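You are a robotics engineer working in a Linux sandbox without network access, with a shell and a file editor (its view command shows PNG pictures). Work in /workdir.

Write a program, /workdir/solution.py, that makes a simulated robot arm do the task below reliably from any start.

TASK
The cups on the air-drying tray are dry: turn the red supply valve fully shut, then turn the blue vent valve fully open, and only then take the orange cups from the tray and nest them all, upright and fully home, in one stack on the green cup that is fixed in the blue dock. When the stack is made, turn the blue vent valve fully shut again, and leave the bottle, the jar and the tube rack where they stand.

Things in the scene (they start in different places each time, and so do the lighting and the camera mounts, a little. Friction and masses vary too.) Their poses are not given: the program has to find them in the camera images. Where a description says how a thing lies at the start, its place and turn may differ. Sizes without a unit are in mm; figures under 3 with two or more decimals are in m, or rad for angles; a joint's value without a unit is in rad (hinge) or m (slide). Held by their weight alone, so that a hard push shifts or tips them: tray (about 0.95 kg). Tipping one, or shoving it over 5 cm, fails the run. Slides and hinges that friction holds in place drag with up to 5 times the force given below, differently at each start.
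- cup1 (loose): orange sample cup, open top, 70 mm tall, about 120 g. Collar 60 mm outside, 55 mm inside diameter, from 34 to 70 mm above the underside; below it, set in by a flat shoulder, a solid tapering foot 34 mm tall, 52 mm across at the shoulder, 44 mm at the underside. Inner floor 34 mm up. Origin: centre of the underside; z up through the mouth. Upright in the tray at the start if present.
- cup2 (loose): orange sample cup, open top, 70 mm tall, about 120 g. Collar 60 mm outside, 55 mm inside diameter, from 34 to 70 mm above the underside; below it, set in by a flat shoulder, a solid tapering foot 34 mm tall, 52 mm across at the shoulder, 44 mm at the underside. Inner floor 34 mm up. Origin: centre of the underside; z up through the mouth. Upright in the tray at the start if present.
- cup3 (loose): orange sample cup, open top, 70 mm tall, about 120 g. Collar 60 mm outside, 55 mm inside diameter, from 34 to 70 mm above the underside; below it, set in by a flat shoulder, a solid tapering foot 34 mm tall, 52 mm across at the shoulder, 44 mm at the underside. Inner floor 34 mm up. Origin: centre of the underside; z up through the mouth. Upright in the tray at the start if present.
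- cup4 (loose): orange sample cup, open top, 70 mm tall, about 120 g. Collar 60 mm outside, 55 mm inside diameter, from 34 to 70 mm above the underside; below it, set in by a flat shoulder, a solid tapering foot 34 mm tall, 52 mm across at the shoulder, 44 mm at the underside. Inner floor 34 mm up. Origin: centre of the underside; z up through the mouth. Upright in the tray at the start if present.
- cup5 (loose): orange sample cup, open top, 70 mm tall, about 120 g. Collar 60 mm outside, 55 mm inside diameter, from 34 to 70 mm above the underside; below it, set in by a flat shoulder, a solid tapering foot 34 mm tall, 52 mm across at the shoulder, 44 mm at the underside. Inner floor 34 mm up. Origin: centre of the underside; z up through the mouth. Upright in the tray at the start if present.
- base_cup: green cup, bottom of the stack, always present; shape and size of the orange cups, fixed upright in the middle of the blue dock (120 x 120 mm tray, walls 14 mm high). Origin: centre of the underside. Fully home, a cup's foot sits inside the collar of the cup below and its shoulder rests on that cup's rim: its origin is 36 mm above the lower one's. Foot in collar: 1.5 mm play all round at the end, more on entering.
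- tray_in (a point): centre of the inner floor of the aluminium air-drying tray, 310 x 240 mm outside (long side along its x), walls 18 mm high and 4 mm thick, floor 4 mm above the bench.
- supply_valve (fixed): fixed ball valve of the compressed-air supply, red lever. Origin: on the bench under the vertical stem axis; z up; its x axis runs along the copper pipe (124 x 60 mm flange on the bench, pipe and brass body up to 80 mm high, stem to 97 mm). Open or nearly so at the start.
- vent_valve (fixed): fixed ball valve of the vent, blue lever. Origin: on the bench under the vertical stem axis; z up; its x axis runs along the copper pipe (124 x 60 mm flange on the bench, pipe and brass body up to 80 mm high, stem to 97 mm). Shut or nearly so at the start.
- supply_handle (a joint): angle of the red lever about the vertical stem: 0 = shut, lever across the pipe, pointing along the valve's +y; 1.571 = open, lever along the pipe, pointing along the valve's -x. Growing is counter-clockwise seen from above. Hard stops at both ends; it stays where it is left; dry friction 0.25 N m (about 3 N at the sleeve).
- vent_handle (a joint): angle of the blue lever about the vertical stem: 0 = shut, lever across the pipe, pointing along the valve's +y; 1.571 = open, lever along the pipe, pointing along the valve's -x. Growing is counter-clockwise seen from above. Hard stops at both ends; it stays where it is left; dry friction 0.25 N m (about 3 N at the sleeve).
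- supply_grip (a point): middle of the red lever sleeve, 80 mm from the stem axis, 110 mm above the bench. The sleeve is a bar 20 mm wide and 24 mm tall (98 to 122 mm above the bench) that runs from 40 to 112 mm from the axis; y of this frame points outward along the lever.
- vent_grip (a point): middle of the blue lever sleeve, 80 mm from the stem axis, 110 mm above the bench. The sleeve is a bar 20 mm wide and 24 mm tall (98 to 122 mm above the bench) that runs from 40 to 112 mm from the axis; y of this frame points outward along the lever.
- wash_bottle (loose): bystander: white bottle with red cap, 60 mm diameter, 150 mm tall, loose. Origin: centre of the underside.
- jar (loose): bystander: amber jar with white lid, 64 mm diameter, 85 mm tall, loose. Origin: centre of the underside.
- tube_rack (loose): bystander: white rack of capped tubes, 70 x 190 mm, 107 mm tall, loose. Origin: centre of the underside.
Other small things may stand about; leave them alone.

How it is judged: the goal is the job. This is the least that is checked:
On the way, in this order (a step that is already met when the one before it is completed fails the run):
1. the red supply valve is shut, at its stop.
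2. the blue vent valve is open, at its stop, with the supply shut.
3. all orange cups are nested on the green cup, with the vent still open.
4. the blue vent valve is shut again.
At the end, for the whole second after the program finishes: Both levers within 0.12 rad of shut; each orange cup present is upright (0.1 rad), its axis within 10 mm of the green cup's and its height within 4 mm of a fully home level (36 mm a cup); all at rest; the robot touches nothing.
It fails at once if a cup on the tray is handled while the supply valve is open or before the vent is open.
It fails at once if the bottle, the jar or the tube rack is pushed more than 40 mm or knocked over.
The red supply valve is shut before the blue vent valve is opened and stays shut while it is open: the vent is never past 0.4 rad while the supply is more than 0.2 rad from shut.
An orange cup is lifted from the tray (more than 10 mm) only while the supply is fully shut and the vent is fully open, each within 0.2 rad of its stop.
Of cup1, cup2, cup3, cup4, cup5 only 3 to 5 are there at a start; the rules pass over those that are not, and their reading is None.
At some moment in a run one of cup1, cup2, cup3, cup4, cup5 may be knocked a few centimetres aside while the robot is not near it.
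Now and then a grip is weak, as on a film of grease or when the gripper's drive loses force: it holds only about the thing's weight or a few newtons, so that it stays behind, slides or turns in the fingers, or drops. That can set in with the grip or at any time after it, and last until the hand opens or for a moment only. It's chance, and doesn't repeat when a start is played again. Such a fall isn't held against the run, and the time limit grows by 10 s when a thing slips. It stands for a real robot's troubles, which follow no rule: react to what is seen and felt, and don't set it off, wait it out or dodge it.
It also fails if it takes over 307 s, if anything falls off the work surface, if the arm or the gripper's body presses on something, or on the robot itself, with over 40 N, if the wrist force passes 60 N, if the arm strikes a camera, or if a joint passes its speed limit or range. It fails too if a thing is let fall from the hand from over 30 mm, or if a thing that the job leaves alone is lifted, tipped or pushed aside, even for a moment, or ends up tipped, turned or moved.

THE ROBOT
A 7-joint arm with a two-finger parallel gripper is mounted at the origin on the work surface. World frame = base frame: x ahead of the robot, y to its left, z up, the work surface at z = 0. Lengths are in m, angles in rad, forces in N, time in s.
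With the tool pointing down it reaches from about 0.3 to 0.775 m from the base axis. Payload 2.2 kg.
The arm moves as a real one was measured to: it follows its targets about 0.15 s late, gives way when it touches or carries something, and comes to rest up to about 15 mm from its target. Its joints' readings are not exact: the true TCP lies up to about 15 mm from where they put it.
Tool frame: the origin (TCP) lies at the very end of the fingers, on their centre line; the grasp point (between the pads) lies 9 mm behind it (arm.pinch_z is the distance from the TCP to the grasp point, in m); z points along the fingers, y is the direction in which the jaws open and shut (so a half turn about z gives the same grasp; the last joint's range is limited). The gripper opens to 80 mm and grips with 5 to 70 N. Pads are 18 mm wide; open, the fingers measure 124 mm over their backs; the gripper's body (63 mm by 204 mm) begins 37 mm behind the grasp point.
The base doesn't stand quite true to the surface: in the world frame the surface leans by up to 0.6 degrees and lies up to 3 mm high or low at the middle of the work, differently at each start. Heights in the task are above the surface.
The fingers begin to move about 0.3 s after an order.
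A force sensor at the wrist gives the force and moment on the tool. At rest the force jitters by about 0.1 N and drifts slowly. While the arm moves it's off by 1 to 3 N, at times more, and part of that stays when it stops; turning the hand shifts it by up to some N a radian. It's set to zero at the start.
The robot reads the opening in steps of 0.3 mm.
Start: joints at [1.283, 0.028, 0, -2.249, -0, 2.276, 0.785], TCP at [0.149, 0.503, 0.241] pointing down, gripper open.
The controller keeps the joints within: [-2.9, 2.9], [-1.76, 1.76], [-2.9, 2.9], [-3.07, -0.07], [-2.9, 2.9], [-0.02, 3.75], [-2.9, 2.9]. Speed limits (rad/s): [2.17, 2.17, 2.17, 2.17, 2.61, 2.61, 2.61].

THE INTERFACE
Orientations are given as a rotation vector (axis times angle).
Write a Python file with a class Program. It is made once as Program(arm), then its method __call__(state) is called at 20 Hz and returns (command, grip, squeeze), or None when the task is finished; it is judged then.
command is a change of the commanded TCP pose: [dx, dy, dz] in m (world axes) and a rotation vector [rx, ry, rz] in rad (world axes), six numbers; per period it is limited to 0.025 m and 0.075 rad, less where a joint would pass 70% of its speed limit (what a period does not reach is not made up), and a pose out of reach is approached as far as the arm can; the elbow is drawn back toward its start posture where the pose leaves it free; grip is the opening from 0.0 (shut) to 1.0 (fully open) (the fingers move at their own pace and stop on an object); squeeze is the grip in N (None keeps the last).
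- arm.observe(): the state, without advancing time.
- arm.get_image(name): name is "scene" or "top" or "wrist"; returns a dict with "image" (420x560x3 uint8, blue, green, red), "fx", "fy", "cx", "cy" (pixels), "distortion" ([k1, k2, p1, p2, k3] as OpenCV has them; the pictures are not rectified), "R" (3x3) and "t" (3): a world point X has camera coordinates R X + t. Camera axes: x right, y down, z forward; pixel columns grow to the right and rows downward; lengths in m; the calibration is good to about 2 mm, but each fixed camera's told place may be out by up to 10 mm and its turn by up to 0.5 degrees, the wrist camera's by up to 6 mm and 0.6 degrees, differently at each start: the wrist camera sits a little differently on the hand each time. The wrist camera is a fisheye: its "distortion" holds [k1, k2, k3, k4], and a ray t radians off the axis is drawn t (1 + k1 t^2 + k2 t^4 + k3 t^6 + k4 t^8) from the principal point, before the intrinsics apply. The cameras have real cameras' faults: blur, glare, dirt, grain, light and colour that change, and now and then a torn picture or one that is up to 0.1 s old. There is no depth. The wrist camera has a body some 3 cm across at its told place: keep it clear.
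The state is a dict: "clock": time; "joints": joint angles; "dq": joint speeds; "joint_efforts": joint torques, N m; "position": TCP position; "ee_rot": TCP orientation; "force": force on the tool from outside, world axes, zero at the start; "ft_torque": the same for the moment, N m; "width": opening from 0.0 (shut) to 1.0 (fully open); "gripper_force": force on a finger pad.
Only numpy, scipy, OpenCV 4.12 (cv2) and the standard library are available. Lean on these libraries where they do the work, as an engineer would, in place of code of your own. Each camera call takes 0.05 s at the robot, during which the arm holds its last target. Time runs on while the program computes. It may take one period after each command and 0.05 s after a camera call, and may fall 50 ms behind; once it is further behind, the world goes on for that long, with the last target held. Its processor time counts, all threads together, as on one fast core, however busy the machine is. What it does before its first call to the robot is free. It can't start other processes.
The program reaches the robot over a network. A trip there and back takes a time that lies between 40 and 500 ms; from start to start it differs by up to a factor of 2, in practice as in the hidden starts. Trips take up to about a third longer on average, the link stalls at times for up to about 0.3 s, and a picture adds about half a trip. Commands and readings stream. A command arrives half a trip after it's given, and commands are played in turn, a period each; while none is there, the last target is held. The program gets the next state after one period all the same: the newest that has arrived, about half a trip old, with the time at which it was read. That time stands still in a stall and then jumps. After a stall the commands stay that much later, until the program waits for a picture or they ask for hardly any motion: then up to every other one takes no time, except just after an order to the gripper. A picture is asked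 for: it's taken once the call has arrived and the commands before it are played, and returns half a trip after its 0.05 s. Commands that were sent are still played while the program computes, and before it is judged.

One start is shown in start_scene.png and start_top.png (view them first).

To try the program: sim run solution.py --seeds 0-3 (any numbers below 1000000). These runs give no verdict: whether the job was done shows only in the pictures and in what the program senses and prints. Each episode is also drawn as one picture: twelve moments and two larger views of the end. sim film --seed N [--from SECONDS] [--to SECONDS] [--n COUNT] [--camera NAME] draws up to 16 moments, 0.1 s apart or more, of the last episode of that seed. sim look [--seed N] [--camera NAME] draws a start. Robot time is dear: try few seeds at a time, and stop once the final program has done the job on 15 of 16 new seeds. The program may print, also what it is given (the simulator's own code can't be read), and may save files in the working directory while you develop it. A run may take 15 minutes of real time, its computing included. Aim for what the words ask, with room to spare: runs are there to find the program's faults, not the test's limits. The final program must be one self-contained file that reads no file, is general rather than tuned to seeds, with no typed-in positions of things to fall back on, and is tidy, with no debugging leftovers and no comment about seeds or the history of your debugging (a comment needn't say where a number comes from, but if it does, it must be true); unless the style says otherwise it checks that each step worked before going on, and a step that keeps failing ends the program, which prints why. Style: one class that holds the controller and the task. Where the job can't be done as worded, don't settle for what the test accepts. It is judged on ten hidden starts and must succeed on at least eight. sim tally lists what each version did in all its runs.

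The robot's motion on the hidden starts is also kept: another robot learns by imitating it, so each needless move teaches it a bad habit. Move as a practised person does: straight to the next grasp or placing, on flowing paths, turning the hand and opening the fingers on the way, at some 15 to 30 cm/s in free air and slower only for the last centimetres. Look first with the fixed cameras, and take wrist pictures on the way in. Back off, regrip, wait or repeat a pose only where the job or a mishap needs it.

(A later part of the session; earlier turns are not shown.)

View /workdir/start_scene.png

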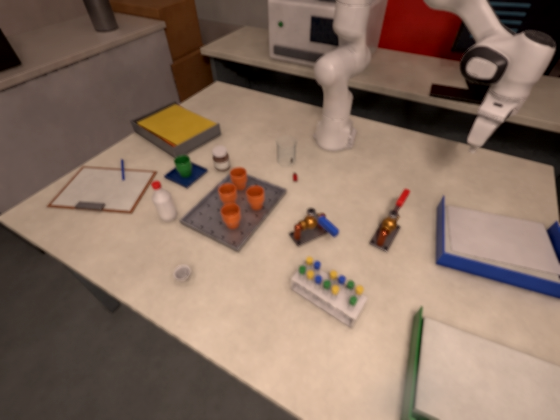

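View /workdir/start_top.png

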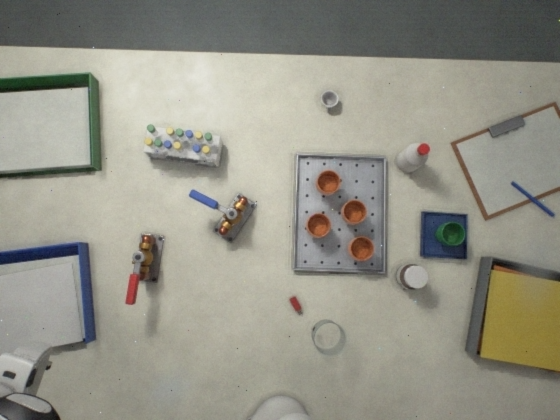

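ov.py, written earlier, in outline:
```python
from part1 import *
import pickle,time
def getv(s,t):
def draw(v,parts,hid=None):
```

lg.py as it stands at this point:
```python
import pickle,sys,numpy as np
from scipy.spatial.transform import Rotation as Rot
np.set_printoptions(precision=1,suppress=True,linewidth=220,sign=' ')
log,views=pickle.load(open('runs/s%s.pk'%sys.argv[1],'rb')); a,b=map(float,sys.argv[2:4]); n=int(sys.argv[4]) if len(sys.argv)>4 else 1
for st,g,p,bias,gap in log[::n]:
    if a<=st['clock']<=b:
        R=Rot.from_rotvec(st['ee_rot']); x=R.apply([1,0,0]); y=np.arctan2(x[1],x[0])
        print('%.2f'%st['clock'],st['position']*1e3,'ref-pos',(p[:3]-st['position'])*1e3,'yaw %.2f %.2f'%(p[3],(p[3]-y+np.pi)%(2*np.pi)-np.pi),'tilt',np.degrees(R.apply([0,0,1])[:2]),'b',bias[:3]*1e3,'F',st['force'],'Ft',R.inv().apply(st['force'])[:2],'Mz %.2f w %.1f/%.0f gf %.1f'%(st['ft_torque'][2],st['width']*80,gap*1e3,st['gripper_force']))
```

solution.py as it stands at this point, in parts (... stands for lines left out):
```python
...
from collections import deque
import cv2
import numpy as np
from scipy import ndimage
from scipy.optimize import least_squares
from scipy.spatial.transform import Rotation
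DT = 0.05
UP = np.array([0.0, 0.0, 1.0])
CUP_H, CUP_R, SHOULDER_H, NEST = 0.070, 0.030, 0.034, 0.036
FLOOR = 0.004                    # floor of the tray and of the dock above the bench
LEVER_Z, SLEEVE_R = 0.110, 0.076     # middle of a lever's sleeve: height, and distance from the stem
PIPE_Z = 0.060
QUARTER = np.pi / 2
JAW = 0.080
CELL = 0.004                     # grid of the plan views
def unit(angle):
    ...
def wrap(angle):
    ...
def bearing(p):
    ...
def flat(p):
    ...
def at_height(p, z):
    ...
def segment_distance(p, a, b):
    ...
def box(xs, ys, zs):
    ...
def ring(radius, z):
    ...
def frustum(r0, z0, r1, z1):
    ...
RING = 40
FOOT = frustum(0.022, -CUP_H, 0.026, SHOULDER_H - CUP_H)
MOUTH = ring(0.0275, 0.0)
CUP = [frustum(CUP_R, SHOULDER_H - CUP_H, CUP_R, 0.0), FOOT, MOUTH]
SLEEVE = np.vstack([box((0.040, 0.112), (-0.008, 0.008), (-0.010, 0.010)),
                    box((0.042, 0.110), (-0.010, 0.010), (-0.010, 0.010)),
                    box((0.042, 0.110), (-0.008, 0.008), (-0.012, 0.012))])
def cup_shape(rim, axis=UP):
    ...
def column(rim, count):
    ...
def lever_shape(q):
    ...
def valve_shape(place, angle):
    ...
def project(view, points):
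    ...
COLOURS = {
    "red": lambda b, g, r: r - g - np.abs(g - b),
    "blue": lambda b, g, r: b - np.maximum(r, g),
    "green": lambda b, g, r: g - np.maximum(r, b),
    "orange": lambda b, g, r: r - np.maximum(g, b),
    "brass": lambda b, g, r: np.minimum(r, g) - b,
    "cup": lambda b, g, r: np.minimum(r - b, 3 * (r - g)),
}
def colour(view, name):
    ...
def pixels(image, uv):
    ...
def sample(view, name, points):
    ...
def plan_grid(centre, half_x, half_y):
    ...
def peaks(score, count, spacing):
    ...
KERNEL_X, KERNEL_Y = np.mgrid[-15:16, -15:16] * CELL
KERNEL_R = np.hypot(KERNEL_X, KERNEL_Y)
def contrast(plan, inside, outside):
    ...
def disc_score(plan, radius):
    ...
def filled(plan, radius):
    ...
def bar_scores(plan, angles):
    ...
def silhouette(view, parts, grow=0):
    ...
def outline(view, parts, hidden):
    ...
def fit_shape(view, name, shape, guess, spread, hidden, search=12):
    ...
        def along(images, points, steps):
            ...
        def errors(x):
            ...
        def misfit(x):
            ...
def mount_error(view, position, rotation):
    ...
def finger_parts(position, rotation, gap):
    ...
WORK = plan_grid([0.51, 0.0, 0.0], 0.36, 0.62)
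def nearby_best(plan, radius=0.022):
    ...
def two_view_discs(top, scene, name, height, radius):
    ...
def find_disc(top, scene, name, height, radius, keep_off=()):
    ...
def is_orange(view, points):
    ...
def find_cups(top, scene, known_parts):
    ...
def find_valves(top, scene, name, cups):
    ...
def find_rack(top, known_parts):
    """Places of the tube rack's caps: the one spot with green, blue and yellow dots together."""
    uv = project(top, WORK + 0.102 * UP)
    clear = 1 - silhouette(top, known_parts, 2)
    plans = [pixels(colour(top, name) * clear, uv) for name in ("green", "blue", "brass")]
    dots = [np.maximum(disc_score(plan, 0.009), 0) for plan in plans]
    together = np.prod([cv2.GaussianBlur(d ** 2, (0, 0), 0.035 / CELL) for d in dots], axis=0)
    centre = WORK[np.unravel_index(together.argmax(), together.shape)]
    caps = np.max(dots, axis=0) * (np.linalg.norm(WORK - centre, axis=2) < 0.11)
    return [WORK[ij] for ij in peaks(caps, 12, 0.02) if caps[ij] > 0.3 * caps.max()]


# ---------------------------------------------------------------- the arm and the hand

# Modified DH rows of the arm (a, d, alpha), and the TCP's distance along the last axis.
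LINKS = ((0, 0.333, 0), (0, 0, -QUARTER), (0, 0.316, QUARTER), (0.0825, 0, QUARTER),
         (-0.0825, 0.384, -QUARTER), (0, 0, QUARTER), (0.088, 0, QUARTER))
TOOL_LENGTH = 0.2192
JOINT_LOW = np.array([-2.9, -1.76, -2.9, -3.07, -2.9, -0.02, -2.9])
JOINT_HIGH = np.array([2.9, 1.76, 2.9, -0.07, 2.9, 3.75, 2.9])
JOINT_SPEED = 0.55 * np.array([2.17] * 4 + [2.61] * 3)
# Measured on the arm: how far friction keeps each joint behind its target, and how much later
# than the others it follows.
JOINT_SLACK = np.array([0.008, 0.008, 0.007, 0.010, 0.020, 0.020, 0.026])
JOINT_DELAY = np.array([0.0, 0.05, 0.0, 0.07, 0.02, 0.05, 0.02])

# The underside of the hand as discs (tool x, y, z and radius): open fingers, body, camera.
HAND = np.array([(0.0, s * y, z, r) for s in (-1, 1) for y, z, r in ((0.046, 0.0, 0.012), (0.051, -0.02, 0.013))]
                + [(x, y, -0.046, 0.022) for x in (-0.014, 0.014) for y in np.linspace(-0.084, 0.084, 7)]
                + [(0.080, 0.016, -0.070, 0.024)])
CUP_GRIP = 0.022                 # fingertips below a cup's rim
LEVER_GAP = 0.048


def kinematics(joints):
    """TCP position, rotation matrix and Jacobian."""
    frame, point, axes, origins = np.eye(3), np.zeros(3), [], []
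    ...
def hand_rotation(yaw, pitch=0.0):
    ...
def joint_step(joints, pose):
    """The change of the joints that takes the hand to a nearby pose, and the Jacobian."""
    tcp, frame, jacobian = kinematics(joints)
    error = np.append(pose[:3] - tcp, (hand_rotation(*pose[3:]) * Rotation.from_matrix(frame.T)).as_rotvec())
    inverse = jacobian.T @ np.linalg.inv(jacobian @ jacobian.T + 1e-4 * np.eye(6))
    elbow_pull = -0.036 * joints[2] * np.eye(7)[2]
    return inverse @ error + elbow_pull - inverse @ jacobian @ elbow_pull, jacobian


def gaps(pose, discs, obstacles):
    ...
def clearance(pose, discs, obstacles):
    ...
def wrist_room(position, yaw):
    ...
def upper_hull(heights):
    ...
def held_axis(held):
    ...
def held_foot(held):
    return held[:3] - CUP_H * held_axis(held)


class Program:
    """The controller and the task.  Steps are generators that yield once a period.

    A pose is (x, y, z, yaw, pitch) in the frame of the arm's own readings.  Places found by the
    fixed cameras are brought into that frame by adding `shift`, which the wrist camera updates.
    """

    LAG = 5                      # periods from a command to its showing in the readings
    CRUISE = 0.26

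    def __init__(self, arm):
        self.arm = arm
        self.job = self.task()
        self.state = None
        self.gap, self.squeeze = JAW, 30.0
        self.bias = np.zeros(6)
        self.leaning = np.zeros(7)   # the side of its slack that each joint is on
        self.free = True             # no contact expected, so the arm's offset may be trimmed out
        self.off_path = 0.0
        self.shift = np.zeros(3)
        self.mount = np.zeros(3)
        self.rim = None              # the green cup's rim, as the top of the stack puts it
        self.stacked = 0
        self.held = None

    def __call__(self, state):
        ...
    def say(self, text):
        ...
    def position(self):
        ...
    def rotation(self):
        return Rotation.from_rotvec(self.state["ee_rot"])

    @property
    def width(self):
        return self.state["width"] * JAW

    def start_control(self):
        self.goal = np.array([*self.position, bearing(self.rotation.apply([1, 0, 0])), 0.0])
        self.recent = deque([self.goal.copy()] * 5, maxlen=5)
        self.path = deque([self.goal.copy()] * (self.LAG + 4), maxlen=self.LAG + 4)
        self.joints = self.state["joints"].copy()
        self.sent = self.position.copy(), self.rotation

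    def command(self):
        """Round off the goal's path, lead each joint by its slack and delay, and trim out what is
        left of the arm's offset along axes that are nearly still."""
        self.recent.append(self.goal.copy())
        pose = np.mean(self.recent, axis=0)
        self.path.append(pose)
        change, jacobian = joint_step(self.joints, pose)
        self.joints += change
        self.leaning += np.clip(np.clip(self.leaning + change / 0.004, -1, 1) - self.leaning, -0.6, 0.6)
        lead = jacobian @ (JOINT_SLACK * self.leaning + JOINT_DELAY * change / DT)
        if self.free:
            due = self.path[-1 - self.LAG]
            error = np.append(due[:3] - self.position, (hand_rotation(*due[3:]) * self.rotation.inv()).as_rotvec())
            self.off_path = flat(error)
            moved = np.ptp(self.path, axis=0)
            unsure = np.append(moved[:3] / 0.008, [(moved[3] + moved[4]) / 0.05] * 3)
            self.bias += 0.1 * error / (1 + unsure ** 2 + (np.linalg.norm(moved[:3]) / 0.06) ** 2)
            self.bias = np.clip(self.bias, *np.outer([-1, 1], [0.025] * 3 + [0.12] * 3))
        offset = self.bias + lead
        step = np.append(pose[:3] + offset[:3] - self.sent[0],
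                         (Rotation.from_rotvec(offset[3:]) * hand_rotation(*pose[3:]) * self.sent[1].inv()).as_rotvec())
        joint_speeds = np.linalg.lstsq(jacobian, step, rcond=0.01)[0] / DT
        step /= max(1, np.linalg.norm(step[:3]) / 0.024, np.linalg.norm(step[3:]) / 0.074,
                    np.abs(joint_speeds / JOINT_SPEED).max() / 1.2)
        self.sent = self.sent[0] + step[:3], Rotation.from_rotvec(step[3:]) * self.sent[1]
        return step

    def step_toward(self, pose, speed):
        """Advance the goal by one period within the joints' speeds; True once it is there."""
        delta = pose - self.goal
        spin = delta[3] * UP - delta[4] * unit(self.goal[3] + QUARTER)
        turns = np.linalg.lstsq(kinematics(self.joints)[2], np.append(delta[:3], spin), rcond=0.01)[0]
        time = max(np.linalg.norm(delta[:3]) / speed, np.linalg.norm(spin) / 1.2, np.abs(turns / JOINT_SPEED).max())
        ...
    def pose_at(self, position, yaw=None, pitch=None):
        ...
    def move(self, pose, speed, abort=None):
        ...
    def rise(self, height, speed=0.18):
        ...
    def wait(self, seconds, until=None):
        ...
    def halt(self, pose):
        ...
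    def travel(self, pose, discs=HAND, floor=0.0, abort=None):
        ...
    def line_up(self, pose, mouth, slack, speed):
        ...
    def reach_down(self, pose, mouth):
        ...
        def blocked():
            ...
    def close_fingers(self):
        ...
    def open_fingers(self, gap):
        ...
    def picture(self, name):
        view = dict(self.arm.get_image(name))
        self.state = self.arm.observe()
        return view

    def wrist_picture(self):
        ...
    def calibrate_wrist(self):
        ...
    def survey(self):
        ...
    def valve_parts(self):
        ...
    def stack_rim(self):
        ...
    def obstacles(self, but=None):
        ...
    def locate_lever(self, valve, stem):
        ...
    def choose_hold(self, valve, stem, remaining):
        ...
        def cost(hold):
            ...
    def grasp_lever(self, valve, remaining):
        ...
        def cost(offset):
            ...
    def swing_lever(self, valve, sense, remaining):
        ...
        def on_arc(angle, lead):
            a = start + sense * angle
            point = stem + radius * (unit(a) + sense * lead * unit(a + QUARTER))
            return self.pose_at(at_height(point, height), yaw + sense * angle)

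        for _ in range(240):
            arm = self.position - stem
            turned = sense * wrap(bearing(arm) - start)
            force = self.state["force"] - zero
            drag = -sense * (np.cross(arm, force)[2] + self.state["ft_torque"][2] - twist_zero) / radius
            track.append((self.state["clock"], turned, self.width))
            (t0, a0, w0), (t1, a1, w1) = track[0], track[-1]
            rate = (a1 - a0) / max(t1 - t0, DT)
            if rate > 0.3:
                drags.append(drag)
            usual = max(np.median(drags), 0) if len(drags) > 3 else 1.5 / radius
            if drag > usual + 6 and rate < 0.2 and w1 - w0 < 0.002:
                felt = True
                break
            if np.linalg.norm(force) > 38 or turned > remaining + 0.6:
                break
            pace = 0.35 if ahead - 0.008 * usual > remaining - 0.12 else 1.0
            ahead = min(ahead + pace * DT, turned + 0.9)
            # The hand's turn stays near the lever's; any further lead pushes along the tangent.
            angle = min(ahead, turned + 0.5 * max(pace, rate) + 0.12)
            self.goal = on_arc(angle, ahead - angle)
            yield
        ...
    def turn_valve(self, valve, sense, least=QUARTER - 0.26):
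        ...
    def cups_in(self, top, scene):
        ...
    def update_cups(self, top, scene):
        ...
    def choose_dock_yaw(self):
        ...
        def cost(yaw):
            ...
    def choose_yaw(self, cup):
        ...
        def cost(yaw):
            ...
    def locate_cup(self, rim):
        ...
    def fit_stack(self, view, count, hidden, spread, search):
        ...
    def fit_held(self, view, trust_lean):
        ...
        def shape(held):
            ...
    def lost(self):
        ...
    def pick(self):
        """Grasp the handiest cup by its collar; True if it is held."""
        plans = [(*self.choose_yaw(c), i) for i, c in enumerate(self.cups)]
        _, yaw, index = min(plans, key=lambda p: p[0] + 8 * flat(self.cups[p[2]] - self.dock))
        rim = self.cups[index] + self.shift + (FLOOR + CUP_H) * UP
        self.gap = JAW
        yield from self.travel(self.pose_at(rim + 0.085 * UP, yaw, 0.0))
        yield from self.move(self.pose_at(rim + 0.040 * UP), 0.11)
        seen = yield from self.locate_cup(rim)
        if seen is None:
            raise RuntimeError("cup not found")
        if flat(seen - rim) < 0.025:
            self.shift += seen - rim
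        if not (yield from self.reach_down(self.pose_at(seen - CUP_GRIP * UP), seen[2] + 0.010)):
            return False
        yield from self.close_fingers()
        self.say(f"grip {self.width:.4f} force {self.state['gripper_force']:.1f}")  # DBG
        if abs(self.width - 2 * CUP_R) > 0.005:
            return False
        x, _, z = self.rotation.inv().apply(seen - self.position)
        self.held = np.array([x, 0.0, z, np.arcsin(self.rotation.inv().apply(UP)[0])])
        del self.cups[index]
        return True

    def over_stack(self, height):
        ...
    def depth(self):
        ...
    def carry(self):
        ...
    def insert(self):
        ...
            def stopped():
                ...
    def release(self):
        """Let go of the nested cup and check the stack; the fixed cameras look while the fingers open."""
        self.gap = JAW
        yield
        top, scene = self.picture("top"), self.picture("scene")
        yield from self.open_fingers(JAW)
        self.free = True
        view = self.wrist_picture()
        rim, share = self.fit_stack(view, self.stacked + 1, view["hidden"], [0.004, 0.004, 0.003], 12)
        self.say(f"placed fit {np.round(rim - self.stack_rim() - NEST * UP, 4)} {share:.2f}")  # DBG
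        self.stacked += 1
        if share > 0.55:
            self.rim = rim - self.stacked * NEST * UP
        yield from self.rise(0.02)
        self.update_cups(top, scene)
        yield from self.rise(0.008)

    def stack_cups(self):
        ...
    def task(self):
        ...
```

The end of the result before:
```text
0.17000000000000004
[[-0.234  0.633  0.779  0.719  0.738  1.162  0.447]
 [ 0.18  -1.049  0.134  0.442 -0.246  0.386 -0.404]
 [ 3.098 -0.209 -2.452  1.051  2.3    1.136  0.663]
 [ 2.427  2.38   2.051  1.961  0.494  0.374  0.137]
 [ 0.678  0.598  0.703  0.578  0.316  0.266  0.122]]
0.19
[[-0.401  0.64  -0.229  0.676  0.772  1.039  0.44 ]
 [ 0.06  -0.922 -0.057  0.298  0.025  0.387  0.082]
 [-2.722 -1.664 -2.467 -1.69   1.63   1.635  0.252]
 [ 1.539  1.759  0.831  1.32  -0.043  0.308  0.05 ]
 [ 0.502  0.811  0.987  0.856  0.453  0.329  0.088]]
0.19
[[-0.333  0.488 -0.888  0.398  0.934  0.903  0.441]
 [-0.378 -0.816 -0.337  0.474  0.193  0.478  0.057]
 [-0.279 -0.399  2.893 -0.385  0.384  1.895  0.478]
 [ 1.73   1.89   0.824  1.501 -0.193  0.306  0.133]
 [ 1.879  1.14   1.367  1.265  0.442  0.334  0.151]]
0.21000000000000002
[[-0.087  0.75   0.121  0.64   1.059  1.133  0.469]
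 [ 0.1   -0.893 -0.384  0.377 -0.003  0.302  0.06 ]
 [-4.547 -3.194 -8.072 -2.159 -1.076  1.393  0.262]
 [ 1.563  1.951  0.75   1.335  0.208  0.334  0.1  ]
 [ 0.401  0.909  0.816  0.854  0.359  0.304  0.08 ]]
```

```bash
cd /workdir; cat > idn3.py <<'E'
import pickle,numpy as np,sys
from scipy.spatial.transform import Rotation as Rot
import solution as S
np.set_printoptions(precision=3,suppress=True,linewidth=200)
MASS=[4.97,.647,3.23,3.59,1.23,1.67,1.6]
COM=np.array([[0,0,-.05],[0,-.03,0],[.027,.039,-.066],[-.053,.104,.027],[-.012,.041,-.038],[.06,-.014,-.01],[0,0,.11]])
def mass(q):
    fr,pt,Z,O=np.eye(3),np.zeros(3),[],[];M=np.zeros((7,7))
    for i,((a,d,al),t) in enumerate(zip(S.LINKS,q)):
        ca,sa,c,s=np.cos(al),np.sin(al),np.cos(t),np.sin(t); pt=pt+fr@[a,-sa*d,ca*d]; fr=fr@[[c,-s,0],[ca*s,ca*c,-sa],[sa*s,sa*c,ca]]; Z.append(fr[:,2]);O.append(pt)
        Jv=np.cross(Z,pt+fr@COM[i]-np.array(O)); M[:i+1,:i+1]+=MASS[i]*Jv@Jv.T+.01*np.array(Z)@np.array(Z).T
    return M
def ik(qc,P,RC,k):
    pp,R,J=S.kinematics(qc); pull=-k*qc[2]*np.eye(7)[2]; qc=qc+pull-np.linalg.pinv(J)@J@pull
    for i in range(2):
        pp,R,J=S.kinematics(qc); qc=qc+np.linalg.pinv(J)@np.r_[P-pp,(RC*Rot.from_matrix(R).inv()).as_rotvec()]
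    return qc
Q0=np.array([1.283,0.028,0,-2.249,0,2.276,0.785])
def load(s,ff):
    log,views=pickle.load(open('runs/s%s.pk'%s,'rb'))
    j=log[0][0]['joints'].copy(); lean=np.zeros(7); out=[]; qa=Q0.copy();qb=Q0.copy()
    p0,R0,_=S.kinematics(Q0); dp=p0-log[0][0]['position']; dR=Rot.from_matrix(R0)*Rot.from_rotvec(log[0][0]['ee_rot']).inv()
    for st,g,p,b,gap in log:
        off=b.copy()
        if ff:
            ch,J=S.joint_step(j,p); j+=ch; lean+=np.clip(np.clip(lean+ch/.004,-1,1)-lean,-.6,.6); off=off+J@(np.array([0.008, 0.008, 0.007, 0.010, 0.020, 0.020, 0.026])*lean+np.array([0.0, 0.05, 0.0, 0.07, 0.02, 0.05, 0.02])*ch/.05)
        q=st['joints']; P=p[:3]+off[:3]+dp; RC=Rot.from_rotvec(off[3:])*Rot.from_euler('ZXY',[p[3],np.pi,p[4]])*(Rot.from_rotvec(log[0][0]['ee_rot']).inv()*Rot.from_matrix(R0))
        qa=ik(qa,P,RC,.03);qb=ik(qb,P,RC,.06)
        out.append((st['clock'],q,qa,qb,st['force'],S.kinematics(q)[2],mass(q),st['width'],st['gripper_force']))
    T,Q,QA,QB,F,J,M,W,GF=map(np.array,zip(*out))
    C=T.copy()
    for i in range(len(T)-2,-1,-1): C[i]=min(C[i],C[i+1]-.05) if T[i+1]-T[i]<.15 else C[i]
    for _,c,_,i in views:
        if i<len(C): C[i]=c
    for i in range(1,len(T)): C[i]=max(C[i],C[i-1]+.05)
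    ok=(np.convolve((np.linalg.norm(F,axis=1)>4)|((GF>1)&(W<.4)),np.ones(25),'full')[:len(T)]==0)&(T>1)
    return dict(T=T,C=C,Q=Q,QA=QA,QB=QB,J=J,M=M,ok=ok,hold=(GF>1)&(W>.6))
names=['kq']*7+['dq']*7+['kx','kr','dx','dr']+['f']*7+['o']*7+['arm']*2+['ms','null']
x0=np.r_[np.zeros(18),[.5,.7,.5,.6,.9,1.,.44],[0,-.9,0,.4,0,.4,0],.3,.1,1,.5]
KQ=np.array([40,30,50,25,35,25,10.]);DQ=np.array([4,6,5,5,3,2,1.])
def sim(X,d,delay,h=.0167):
    n=len(X); kq=KQ*np.exp(X[:,:7]);dq=DQ*np.exp(X[:,7:14]);kx=np.repeat([400,15]*np.exp(X[:,14:16]),3,1);dx=np.repeat([37,2]*np.exp(X[:,16:18]),3,1)
    f=np.abs(X[:,18:25]);o=X[:,25:32];arm=np.abs(np.repeat(X[:,32:34],[4,3],1));I=np.eye(7)
    ts=np.arange(0,d['T'][-1]+h,h); q=np.tile(d['Q'][0],(n,1));v=np.zeros((n,7));out=[]
    tc=np.c_[d['C'],d['C']+.0499].ravel(); 
    def tgt(A):
        A2=np.stack([np.vstack([A[:1],A[:-1]]),A],1).reshape(-1,7)
        return np.array([[np.interp(ts-dl,tc,A2[:,j]) for j in range(7)] for dl in delay]).transpose(2,0,1)
    A,B=tgt(d['QA']),tgt(d['QB']); QD=A+(B-A)*X[None,:,35,None]; last=-1
    for t,qd,i in zip(ts,QD,np.minimum(np.searchsorted(d['T'],ts),len(d['T'])-1)):
        if i!=last:
            J=d['J'][i];K=kq[:,:,None]*I+J.T@(kx[:,:,None]*J);Bm=dq[:,:,None]*I+J.T@(dx[:,:,None]*J);M=d['M'][i]*X[:,34,None,None]+arm[:,:,None]*I;H=M/h+Bm+h*K;last=i;ext=-1.2*J[2]*d['hold'][i]
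        r=(M@v[...,None])[...,0]/h+(K@(qd-q)[...,None])[...,0]-o+ext
        w=np.abs(v)+.004
        for _ in range(2):
            v=np.linalg.solve(H+(f/w)[:,:,None]*I,r[...,None])[...,0]; w=np.abs(v)+.0006
        q=q+h*v; out.append(q)
    out=np.array(out); u=np.clip(d['T']/h-1,0,len(ts)-1.001); i=u.astype(int); u=(u-i)[:,None,None]
    return out[i]*(1-u)+out[i+1]*u
def res(X,D):
    R=[]
    for k,d in enumerate(D):
        e=sim(X,d,X[:,36+k])-d['Q'][:,None]; c=np.einsum('tij,tnj->tni',d['J'],e)*([1e3]*3+[200]*3)
        R.append(np.concatenate([c,e*60],2)[d['ok']].transpose(1,0,2).reshape(len(X),-1))
    return np.hstack(R)
if __name__=='__main__':
    D=[load(4,0),load(5,1),load(6,1),load(7,1)]
    x=np.r_[x0,[.12]*4]; sg=np.r_[[.4]*18,[.5]*14,.3,.1,.3,2,[.1]*4]; xp=x.copy()
    for it in range(9):
        st=sg*.04; R=res(np.vstack([x,x+np.diag(st)]),D); r=R[0]; Jm=((R[1:]-r)/st[:,None]).T; w=1/(1+(r/1.5)**2)*.05
        print(it,np.median(np.abs(r.reshape(-1,13)),0)[:6],np.mean(np.log1p((r/1.5)**2)),flush=True)
        x=x+np.linalg.solve(Jm.T@(Jm*w[:,None])+np.diag(2/sg**2),-Jm.T@(w*r)-(x-xp)/sg**2)
    print('kq',KQ*np.exp(x[:7]),'\ndq',DQ*np.exp(x[7:14]),'\nkx dx',[400,15,37,2]*np.exp(x[14:18]),'\nf',x[18:25],'\no',x[25:32],x[32:]); np.save('x.npy',x)
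E
time OMP_NUM_THREADS=1 python3 idn3.py
```

```text
0 [1.608 1.385 1.42  0.704 0.794 1.602] 0.43268324685574233
1 [1.185 1.098 0.922 0.338 0.504 1.04 ] 0.2918065837726121
2 [0.947 0.889 0.662 0.255 0.416 0.784] 0.24160056745348085
3 [0.861 0.779 0.56  0.288 0.403 0.705] 0.22506946454557322
4 [0.837 0.751 0.557 0.307 0.407 0.69 ] 0.22140546868516248
5 [0.835 0.734 0.554 0.312 0.408 0.672] 0.22049783404296486
6 [0.827 0.731 0.552 0.313 0.411 0.669] 0.22022112044905204
7 [0.823 0.729 0.551 0.312 0.41  0.669] 0.22011524302454075
8 [0.823 0.729 0.549 0.314 0.411 0.669] 0.22006822223507713
kq [41.845 45.58  39.766 27.232 63.872 41.676  8.696] 
dq [6.234 6.808 3.851 5.58  4.127 3.349 0.71 ] 
kx dx [427.55    9.003  12.392   1.268] 
f [0.66  0.971 1.076 0.863 1.473 1.484 0.402] 
o [ 0.08  -1.216 -0.269  0.555 -0.048  0.263  0.014] [0.333 0.037 0.668 0.669 0.157 0.143 0.144 0.16 ]

real	0m38.288s
user	0m37.416s
sys	0m0.775s
```

```bash
cd /workdir; python3 - <<'E'
s=open('part2.py').read()
a=s.index('# Measured on the arm'); b=s.index('# The underside of the hand')
s=s[:a]+'''# A model of how the arm follows its targets, fitted to its recorded motion: springs and dampers in
# the joints and at the TCP, dry friction, and a standing torque in each joint.
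JOINT_SPRING = np.diag([42, 46, 40, 27, 64, 42, 8.7])
JOINT_DAMPER = np.diag([6.2, 6.8, 3.9, 5.6, 4.1, 3.3, 0.7])
TCP_SPRING = np.diag([428] * 3 + [9.0] * 3)
TCP_DAMPER = np.diag([12] * 3 + [1.3] * 3)
JOINT_FRICTION = np.array([0.66, 0.97, 1.08, 0.86, 1.47, 1.48, 0.40])
JOINT_LOAD = np.array([0.08, -1.22, -0.27, 0.56, -0.05, 0.26, 0.0])
CUP_WEIGHT = 1.2

'''+s[b:]
s=s.replace("elbow_pull = -0.036","elbow_pull = -0.05")
a=s.index('    def start_control('); b=s.index('        offset = self.bias + lead')
s=s[:a]+'''    def start_control(self):
        self.goal = np.array([*self.position, bearing(self.rotation.apply([1, 0, 0])), 0.0])
        self.recent = deque([self.goal.copy()] * 5, maxlen=5)
        self.path = deque([self.goal.copy()] * (self.LAG + 4), maxlen=self.LAG + 4)
        self.joints = self.state["joints"].copy()
        # The arm rests where the standing torques put it, a little off its first target.
        sag = self.give(kinematics(self.joints)[2], JOINT_LOAD) * SAG
        self.sent = self.position + sag[:3], Rotation.from_rotvec(sag[3:]) * self.rotation

    @staticmethod
    def give(jacobian, torque):
        """How far the target must lead the hand for the joints to give a torque."""
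        return jacobian @ np.linalg.solve(JOINT_SPRING + jacobian.T @ TCP_SPRING @ jacobian, torque)

    def command(self):
        """Round off the goal's path, lead it by what friction and load hold back, and trim out what
        is left of the arm's offset along axes that are nearly still."""
        self.recent.append(self.goal.copy())
        pose = np.mean(self.recent, axis=0)
        self.path.append(pose)
        change, jacobian = joint_step(self.joints, pose)
        self.joints += change
        self.sliding += np.clip(np.clip(self.sliding + change / EPS, -1, 1) - self.sliding, -RATE, RATE)
        torque = (FR * JOINT_FRICTION * self.sliding + JOINT_LOAD + (self.held is not None) * CUP_WEIGHT * jacobian[2]
                  + VEL * (JOINT_DAMPER + jacobian.T @ TCP_DAMPER @ jacobian) @ change / DT)
        lead = self.give(jacobian, torque) - VEL * TAU * jacobian @ change / DT
        if self.free:
            due = np.mean([self.path[-k] for k in (self.LAG, self.LAG + 1, self.LAG + 2)], axis=0)
            error = np.append(due[:3] - self.position, (hand_rotation(*due[3:]) * self.rotation.inv()).as_rotvec())
            self.off_path = flat(error)
            moved = np.ptp(self.path, axis=0)
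            unsure = np.append(moved[:3] / 0.008, [(moved[3] + moved[4]) / 0.05] * 3)
            self.bias += GAIN * error / (1 + unsure ** 2 + (np.linalg.norm(moved[:3]) / 0.06) ** 2)
            self.bias = np.clip(self.bias, *np.outer([-1, 1], [0.025] * 3 + [0.12] * 3))
'''+s[b:]
s=s.replace("self.leaning = np.zeros(7)   # the side of its slack that each joint is on","self.sliding = np.zeros(7)   # the way in which each joint last slid against its friction")
s=s.replace("CUP_GRIP = 0.022 ","SAG,EPS,RATE,FR,VEL,TAU,GAIN=0.3,0.003,0.7,1.0,1.0,0.1,0.06\nCUP_GRIP = 0.022 ")
s=s.replace('''        view = dict(self.arm.get_image(name))
        self.state = self.arm.observe()
''','''        asked = self.state["clock"]
        view = dict(self.arm.get_image(name))
        self.state = self.arm.observe()
        self.path.extend([self.path[-1]] * round((self.state["clock"] - asked) / DT))
''')
s=s.replace('''        self.gap = JAW
        yield
        top''','''        self.gap, self.held = JAW, None
        yield
        top''')
open('part2.py','w').write(s)
E
cat part1.py part2.py > solution.py
cat > fake.py <<'E'
import numpy as np,sys,cv2
import solution as S
from idn3 import mass,ik,Q0,KQ,DQ,Rot
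X=np.load('x.npy')
class Fake:
    def __init__(s,rng):
        x=X+np.r_[rng.normal(0,.1,18),X[18:25]*rng.normal(0,.15,7),rng.normal(0,.08,7),np.zeros(8)]
        s.kq=KQ*np.exp(x[:7]);s.dq=DQ*np.exp(x[7:14]);s.kx=np.repeat([400,15]*np.exp(x[14:16]),3);s.dx=np.repeat([37,2]*np.exp(x[16:18]),3);s.f=x[18:25];s.o=x[25:32];s.arm=np.repeat(x[32:34],[4,3]);s.ms=x[34]
        s.q=Q0+[0,.003,0,.001,0,0,0];s.v=np.zeros(7);s.qd=Q0.copy();s.P,R,_=S.kinematics(Q0);s.R=Rot.from_matrix(R);s.t=0;s.queue=[None]*3;s.load=0;s.log=[]
    def tick(s,c):
        s.queue.append(c);c=s.queue.pop(0);q0=s.qd.copy()
        if c is not None: s.P=s.P+c[:3];s.R=Rot.from_rotvec(c[3:])*s.R;s.qd=ik(s.qd,s.P,s.R,.05)
        J=S.kinematics(s.q)[2];K=np.diag(s.kq)+J.T@np.diag(s.kx)@J;B=np.diag(s.dq)+J.T@np.diag(s.dx)@J;M=mass(s.q)*s.ms+np.diag(s.arm);h=.05/3
        for i in range(3):
            r=M@s.v/h+K@(q0+(s.qd-q0)*i/3-s.q)-s.o-s.load*J[2];w=abs(s.v)+.004
            for _ in range(2): s.v=np.linalg.solve(M/h+B+h*K+np.diag(s.f/w),r);w=abs(s.v)+.0006
            s.q=s.q+h*s.v
        s.t+=.05; s.log.append(S.kinematics(s.q)[:2])
    def observe(s):
        p,R,_=S.kinematics(s.q); return dict(clock=s.t,joints=s.q.copy(),position=p,ee_rot=Rot.from_matrix(R).as_rotvec(),force=np.zeros(3),width=.75,gripper_force=30)
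    def get_image(s,n):
        for _ in range(4): s.tick(None)
        return {}
class T(S.Program):
    def obstacles(s,but=None): return np.array([np.append(s.stack_rim(),.03)])
    def task(s):
        s.start_control(); s.R=[]; r=s.rng; s.dock_yaw=2.6; s.rim=np.array([r.uniform(.44,.58),r.uniform(-.4,-.22),.075]); A=s.arm
        yield from s.move(s.pose_at([.45,.2,.16],2.6),.26)
        for k in range(4):
            rim=np.array([r.uniform(.42,.69),r.uniform(-.15,.1),.075]); s.held=None;A.load=0
            yield from s.travel(s.pose_at(rim+.085*S.UP,2.6+r.normal(0,.2),0.))
            yield from s.move(s.pose_at(rim+.04*S.UP),.11); s.picture('w'); rim=rim+np.r_[r.normal(0,.003,2),0]; t0=A.t; i0=len(A.log)
            yield from s.reach_down(s.pose_at(rim-.022*S.UP),rim[2]+.01); t1=A.t-t0
            yield from s.wait(.55); g=s.position-rim+.022*S.UP; worst=max(S.flat(p-rim) for p,_ in A.log[i0:] if p[2]<rim[2]+.003)
            s.held=np.array([0,0,-.022,0]);A.load=1.2
            yield from s.carry(); s.picture('w'); s.rim=s.rim+np.r_[r.normal(0,.002 if k==0 else .001,2),0]; t0=A.t;i0=len(A.log)
            yield from s.line_up(s.over_stack(0.0), s.over_stack(0.005)[2], SL, 0.06); 
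            yield from s.move(s.over_stack(-.016),.07); s.free=False
            yield from s.move(s.over_stack(-.034),.045); t2=A.t-t0
            yield from s.wait(.8); s.free=True
            foot=np.array([p+R@[0,0,.048] for p,R in A.log[i0:]])-s.stack_rim(); e=foot[np.argmax(foot[:,2]<0)]
            s.R.append([t1,S.flat(g)*1e3,abs(g[2])*1e3,worst*1e3,t2,S.flat(e)*1e3,S.flat(foot[-1])*1e3]); s.stacked+=1
            yield from s.rise(.028)
SL=.003
def run(seed):
    rng=np.random.default_rng(seed);A=Fake(rng);P=T(A);P.rng=rng
    while (c:=P(A.observe())) is not None: A.tick(c[0])
    return P.R,A
def ev(kw):
    global SL
    base=dict(SAG=.3,EPS=.003,RATE=.7,FR=1.,VEL=1.,TAU=.1,GAIN=.06); SL=kw.get('SL',.003); S.Program.LAG=kw.get('LAG',5)
    for k,v in {**base,**kw}.items(): setattr(S,k,v)
    R=np.vstack([run(i)[0] for i in range(6)]); return kw,R.mean(0),R.max(0)
if __name__=='__main__':
    from multiprocessing import Pool
    np.set_printoptions(precision=2,suppress=True,linewidth=200)
    print('t_down grasp_xy grasp_z worst t_ins entry end')
    for r in Pool(4).map(ev,eval(sys.argv[1])): print(r[1],r[2],r[0])
E
time OMP_NUM_THREADS=1 python3 fake.py "[{},dict(FR=0,VEL=0,GAIN=.11),dict(VEL=0),dict(VEL=.5),dict(GAIN=.03),dict(GAIN=.1),dict(FR=.8),dict(TAU=.07),dict(TAU=.13),dict(EPS=.001),dict(EPS=.006),dict(RATE=2),dict(LAG=4),dict(LAG=6),dict(SAG=0),dict(SL=.02)]"
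```

```text
t_down grasp_xy grasp_z worst t_ins entry end
[0.65 0.7  3.02 1.37 0.93 0.78 0.69] [0.7  1.5  4.05 2.67 0.95 1.89 1.82] {}
[0.68 1.5  1.22 3.28 1.11 2.49 2.34] [1.2  2.82 2.91 6.32 1.5  5.11 5.91] {'FR': 0, 'VEL': 0, 'GAIN': 0.11}
[0.65 1.96 2.08 2.69 0.93 1.1  1.13] [0.7  2.91 3.43 3.79 0.95 3.75 3.6 ] {'VEL': 0}
[0.65 1.15 2.55 1.83 0.93 0.94 0.86] [0.7  2.01 3.56 3.   0.95 2.34 2.69] {'VEL': 0.5}
[0.65 0.6  2.84 1.35 0.93 0.71 0.65] [0.7  1.3  3.8  2.39 0.95 1.76 1.47] {'GAIN': 0.03}
[0.65 0.84 3.34 1.53 0.94 0.86 0.82] [0.7  2.   4.25 2.51 1.2  1.92 1.75] {'GAIN': 0.1}
[0.65 0.77 2.44 1.66 0.93 0.76 0.73] [0.7  2.26 3.31 3.52 0.95 1.84 2.47] {'FR': 0.8}
[0.65 0.76 2.56 1.47 0.93 0.82 0.69] [0.7  1.79 3.6  2.26 0.95 2.24 1.52] {'TAU': 0.07}
[0.65 0.82 3.61 1.44 0.93 0.87 0.79] [0.7  2.01 4.73 3.15 0.95 2.11 2.64] {'TAU': 0.13}
[0.65 0.74 2.96 1.31 0.93 0.84 0.9 ] [0.7  2.26 3.88 2.73 0.95 1.49 1.91] {'EPS': 0.001}
[0.65 0.74 3.04 1.75 0.99 0.86 0.79] [0.7  1.91 3.94 3.   1.3  2.02 2.38] {'EPS': 0.006}
[0.65 0.7  3.02 1.35 0.93 0.78 0.71] [0.7  1.51 4.05 2.68 0.95 1.83 1.96] {'RATE': 2}
[0.65 0.87 3.74 1.53 0.94 0.97 0.84] [0.7  1.78 5.09 3.11 1.25 2.32 2.3 ] {'LAG': 4}
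[0.65 0.63 2.55 1.34 0.93 0.77 0.68] [0.7  1.24 3.35 2.31 0.95 1.68 1.47] {'LAG': 6}
[0.65 0.7  2.86 1.37 0.93 0.79 0.69] [0.7  1.5  3.59 2.67 0.95 1.9  1.82] {'SAG': 0}
[0.65 0.7  3.02 1.37 0.93 0.79 0.69] [0.7  1.5  4.05 2.67 0.95 1.91 1.82] {'SL': 0.02}

real	0m51.751s
user	3m15.532s
sys	0m0.177s
```

```bash
cd /workdir; OMP_NUM_THREADS=1 python3 fake.py "[dict(LAG=6,GAIN=.05,FR=f,TAU=t,SAG=0,EPS=.002) for f in (.8,.9) for t in (.04,.06,.08,.1)]"
```

```text
t_down grasp_xy grasp_z worst t_ins entry end
[0.65 0.59 1.23 1.87 0.93 0.84 0.54] [0.7  1.72 1.86 2.82 0.95 1.83 1.08] {'LAG': 6, 'GAIN': 0.05, 'FR': 0.8, 'TAU': 0.04, 'SAG': 0, 'EPS': 0.002}
[0.65 0.55 1.26 1.73 0.93 0.79 0.56] [0.7  1.46 1.82 2.69 0.95 1.46 1.2 ] {'LAG': 6, 'GAIN': 0.05, 'FR': 0.8, 'TAU': 0.06, 'SAG': 0, 'EPS': 0.002}
[0.65 0.57 1.41 1.66 0.93 0.73 0.62] [0.7  1.51 2.05 2.78 0.95 1.28 1.43] {'LAG': 6, 'GAIN': 0.05, 'FR': 0.8, 'TAU': 0.08, 'SAG': 0, 'EPS': 0.002}
[0.65 0.67 1.66 1.65 0.93 0.71 0.73] [0.7  1.89 2.46 2.98 0.95 1.41 1.91] {'LAG': 6, 'GAIN': 0.05, 'FR': 0.8, 'TAU': 0.1, 'SAG': 0, 'EPS': 0.002}
[0.65 0.71 1.53 1.71 0.93 0.87 0.58] [0.7  2.22 2.2  2.41 0.95 2.17 1.13] {'LAG': 6, 'GAIN': 0.05, 'FR': 0.9, 'TAU': 0.04, 'SAG': 0, 'EPS': 0.002}
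[0.65 0.62 1.56 1.52 0.93 0.8  0.56] [0.7  1.9  2.12 2.31 0.95 1.79 1.15] {'LAG': 6, 'GAIN': 0.05, 'FR': 0.9, 'TAU': 0.06, 'SAG': 0, 'EPS': 0.002}
[0.65 0.58 1.72 1.44 0.93 0.76 0.57] [0.7  1.63 2.25 2.43 0.95 1.52 1.24] {'LAG': 6, 'GAIN': 0.05, 'FR': 0.9, 'TAU': 0.08, 'SAG': 0, 'EPS': 0.002}
[0.65 0.59 1.96 1.43 0.93 0.73 0.64] [0.7  1.5  2.66 2.66 0.95 1.26 1.61] {'LAG': 6, 'GAIN': 0.05, 'FR': 0.9, 'TAU': 0.1, 'SAG': 0, 'EPS': 0.002}
```

```bash
cd /workdir; python3 - <<'E'
s=open('part2.py').read()
s=s.replace("SAG,EPS,RATE,FR,VEL,TAU,GAIN=0.3,0.003,0.7,1.0,1.0,0.1,0.06\n","")
s=s.replace('''        # The arm rests where the standing torques put it, a little off its first target.
        sag = self.give(kinematics(self.joints)[2], JOINT_LOAD) * SAG
        self.sent = self.position + sag[:3], Rotation.from_rotvec(sag[3:]) * self.rotation

    @staticmethod
    def give(jacobian, torque):
        """How far the target must lead the hand for the joints to give a torque."""
        return jacobian @ np.linalg.solve(JOINT_SPRING + jacobian.T @ TCP_SPRING @ jacobian, torque)
''','''        self.sent = self.position.copy(), self.rotation
''')
a=s.index("        self.sliding += "); b=s.index("        if self.free:")
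s=s[:a]+'''        self.sliding += np.clip(np.clip(self.sliding + change / 0.002, -1, 1) - self.sliding, -0.7, 0.7)
        torque = (0.85 * JOINT_FRICTION * self.sliding + JOINT_LOAD + (self.held is not None) * CUP_WEIGHT * jacobian[2]
                  + (JOINT_DAMPER + jacobian.T @ TCP_DAMPER @ jacobian) @ change / DT)
        stretch = np.linalg.solve(JOINT_SPRING + jacobian.T @ TCP_SPRING @ jacobian, torque)
        lead = jacobian @ (stretch - self.TRAIL * change / DT)
'''+s[b:]
s=s.replace("GAIN * error","0.05 * error").replace("    LAG = 5                      # periods from a command to its showing in the readings\n","    LAG = 6                      # periods from a command to its showing in the readings\n    TRAIL = 0.07                 # seconds by which all joints alike are let trail their path\n")
s=s.replace('''            ahead = min(ahead + pace * DT, turned + 0.9)
''','''            ahead = min(ahead + pace * DT, turned + 0.9)
            # Give way to whatever pulls along the lever or the stem.
            height += 0.00015 * force[2]
            radius += 0.00015 * force @ unit(bearing(arm))
''')
open('part2.py','w').write(s)
E
cat > o2.py <<'E'
from ov import *
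out=[]
for s,t,q in ((7,16.2,[0.6277,0.1108,0.1045,2.8851]),(7,47,[0.6422,0.1073,0.1046,2.8931]),(7,51.4,[.637,.1044,.11,1.457]),(7,52.5,[0.6263,0.1022,0.1088,1.3271])):
    v=getv(s,t); out.append(draw(v,lever_shape(np.array(q))))
for s,t,q in ((6,22,[0.5748,-0.3807,0.081]),(6,22.3,[0.575,-0.3803,0.0805]),(7,24.6,[0.4561,-0.3512,0.0768]),(6,57,[0.5672,-0.3842,0.2268])):
    v=getv(s,t); out.append(draw(v,cup_shape(np.array(q))))
grid(out)
E
python3 o2.py; python3 lg.py 7 46.2 48.4 2 | cut -c1-150
```

View /workdir/m.png

```text
46.25 [ 524.8   24.2  213.5] ref-pos [ 10.8  67.7 -12.3] yaw 2.84 0.06 tilt [ 1.1 -0.3] b [ 0.5 -0.4  3.7] F [ 0.2 -0.8  0.1] Ft [-0.5 -0.6] Mz -0.00 
46.35 [ 527.9   50.   211.2] ref-pos [ 11.8  65.7 -10.9] yaw 2.86 0.06 tilt [ 1.  -0.2] b [ 0.6 -0.4  3.3] F [-0.6 -0.5  0. ] Ft [ 0.4 -0.7] Mz 0.00 w
46.45 [ 530.8   75.8  207.8] ref-pos [ 11.4  54.3 -11.5] yaw 2.87 0.05 tilt [ 0.9 -0.1] b [ 0.6 -0.4  2.9] F [ 0.1  0.1  0.3] Ft [-0.1  0.2] Mz 0.00 w
46.55 [ 535.2  101.4  205.8] ref-pos [  7.7  32.8 -17.3] yaw 2.87 0.03 tilt [ 1.  0.] b [ 0.7 -0.4  2.7] F [ 0.2  0.8 -0.9] Ft [ 0.   0.8] Mz 0.00 w 8
46.65 [ 539.2  125.3  204. ] ref-pos [  3.7   8.9 -26.5] yaw 2.87 0.01 tilt [ 1.1  0.1] b [ 0.9 -0.4  2.6] F [ 0.6  1.9  0.3] Ft [-0.1  2. ] Mz 0.01 w
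46.75 [ 540.5  140.4  198.9] ref-pos [  2.4  -6.1 -31.6] yaw 2.87 0.00 tilt [ 0.9  0. ] b [ 1.1 -0.5  2.5] F [ 0.5  2.   0.6] Ft [ 0.1  2.1] Mz -0.01 
47.06 [ 538.5  131.   157.9] ref-pos [ 7.2  2.2  1.3] yaw 2.88 0.01 tilt [-1.2 -0.4] b [ 1.7 -0.2  2.7] F [-0.5 -0.5 -0.9] Ft [ 0.3 -0.6] Mz -0.01 w 5
47.16 [ 538.6  132.5  152.6] ref-pos [12.7 -1.4  0.9] yaw 2.88 0.02 tilt [-1.3 -0.3] b [ 2.1  0.1  2.9] F [-0.7 -0.1 -1.1] Ft [ 0.6 -0.3] Mz -0.01 w 5
47.26 [ 539.9  134.3  153.7] ref-pos [16.1 -5.  -6.5] yaw 2.89 0.02 tilt [-0.9 -0.3] b [ 2.3  0.1  3.1] F [-0.8  0.3 -0.2] Ft [ 0.9  0.1] Mz -0.01 w 4
47.36 [ 545.7  134.3  156.8] ref-pos [ 11.3  -5.4 -17.3] yaw 2.89 0.02 tilt [ 0.  -0.3] b [ 2.4 -0.1  3.1] F [-0.3  0.1  0.4] Ft [ 0.3 -0. ] Mz -0.01 
47.46 [ 554.4  132.8  159.5] ref-pos [  2.5  -3.9 -30. ] yaw 2.89 0.00 tilt [ 1.  -0.3] b [ 2.5 -0.4  3. ] F [ 0.2 -0.2  1.5] Ft [-0.3 -0.2] Mz 0.01 w
47.56 [ 559.5  129.9  154.9] ref-pos [ -2.5  -1.  -35.4] yaw 2.89 -0.01 tilt [ 1.1 -0.3] b [ 2.3 -0.7  2.9] F [ 0.9 -0.4  0.6] Ft [-1.  -0.2] Mz 0.00 
47.66 [ 559.1  128.3  142.6] ref-pos [ -2.2   0.6 -32.7] yaw 2.89 -0.01 tilt [ 0.7 -0.3] b [ 1.9 -0.6  2.8] F [ 0.9 -0.1  0.5] Ft [-0.9  0.1] Mz 0.00 
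47.76 [ 557.8  128.6  128. ] ref-pos [ -0.9   0.3 -24.2] yaw 2.89 -0.01 tilt [ 0.2 -0.2] b [ 1.7 -0.5  2.8] F [ 0.   0.2 -0.7] Ft [ 0.   0.2] Mz -0.00
47.86 [ 556.8  128.8  114.9] ref-pos [  0.1   0.1 -13.3] yaw 2.89 -0.01 tilt [-0.2 -0.1] b [ 1.7 -0.5  2.7] F [-0.6 -0.4 -0.2] Ft [ 0.5 -0.6] Mz -0.00
47.96 [ 556.5  128.4  105.2] ref-pos [ 0.4  0.5 -3.6] yaw 2.89 -0.01 tilt [-0.2 -0.1] b [ 1.8 -0.5  2.8] F [-0.7 -0.4 -0.5] Ft [ 0.6 -0.6] Mz -0.00 w 
48.06 [ 556.7  128.2  100.1] ref-pos [ 0.2  0.7  1.5] yaw 2.89 -0.00 tilt [-0.2 -0.2] b [ 1.9 -0.3  2.9] F [-0.2 -0.1 -1.1] Ft [ 0.2 -0.1] Mz -0.01 w 
48.16 [ 557.4  128.2   99.7] ref-pos [-0.5  0.7  1.9] yaw 2.89 -0.00 tilt [-0.  -0.2] b [ 1.8 -0.2  3.3] F [-0.4  0.2 -0.4] Ft [ 0.4  0. ] Mz -0.01 w 
48.26 [ 558.6  128.7  100.7] ref-pos [-1.7  0.2  0.9] yaw 2.89 -0.00 tilt [ 0.1 -0.1] b [ 1.5 -0.1  3.5] F [-0.3  0.1 -0.2] Ft [ 0.3 -0. ] Mz 0.00 w 3
48.36 [ 559.1  129.3  101.2] ref-pos [-2.2 -0.4  0.4] yaw 2.89 0.00 tilt [ 0.1  0.1] b [ 1.1 -0.2  3.6] F [-0.2 -0.  -0.2] Ft [ 0.2 -0.1] Mz -0.00 w 2
```

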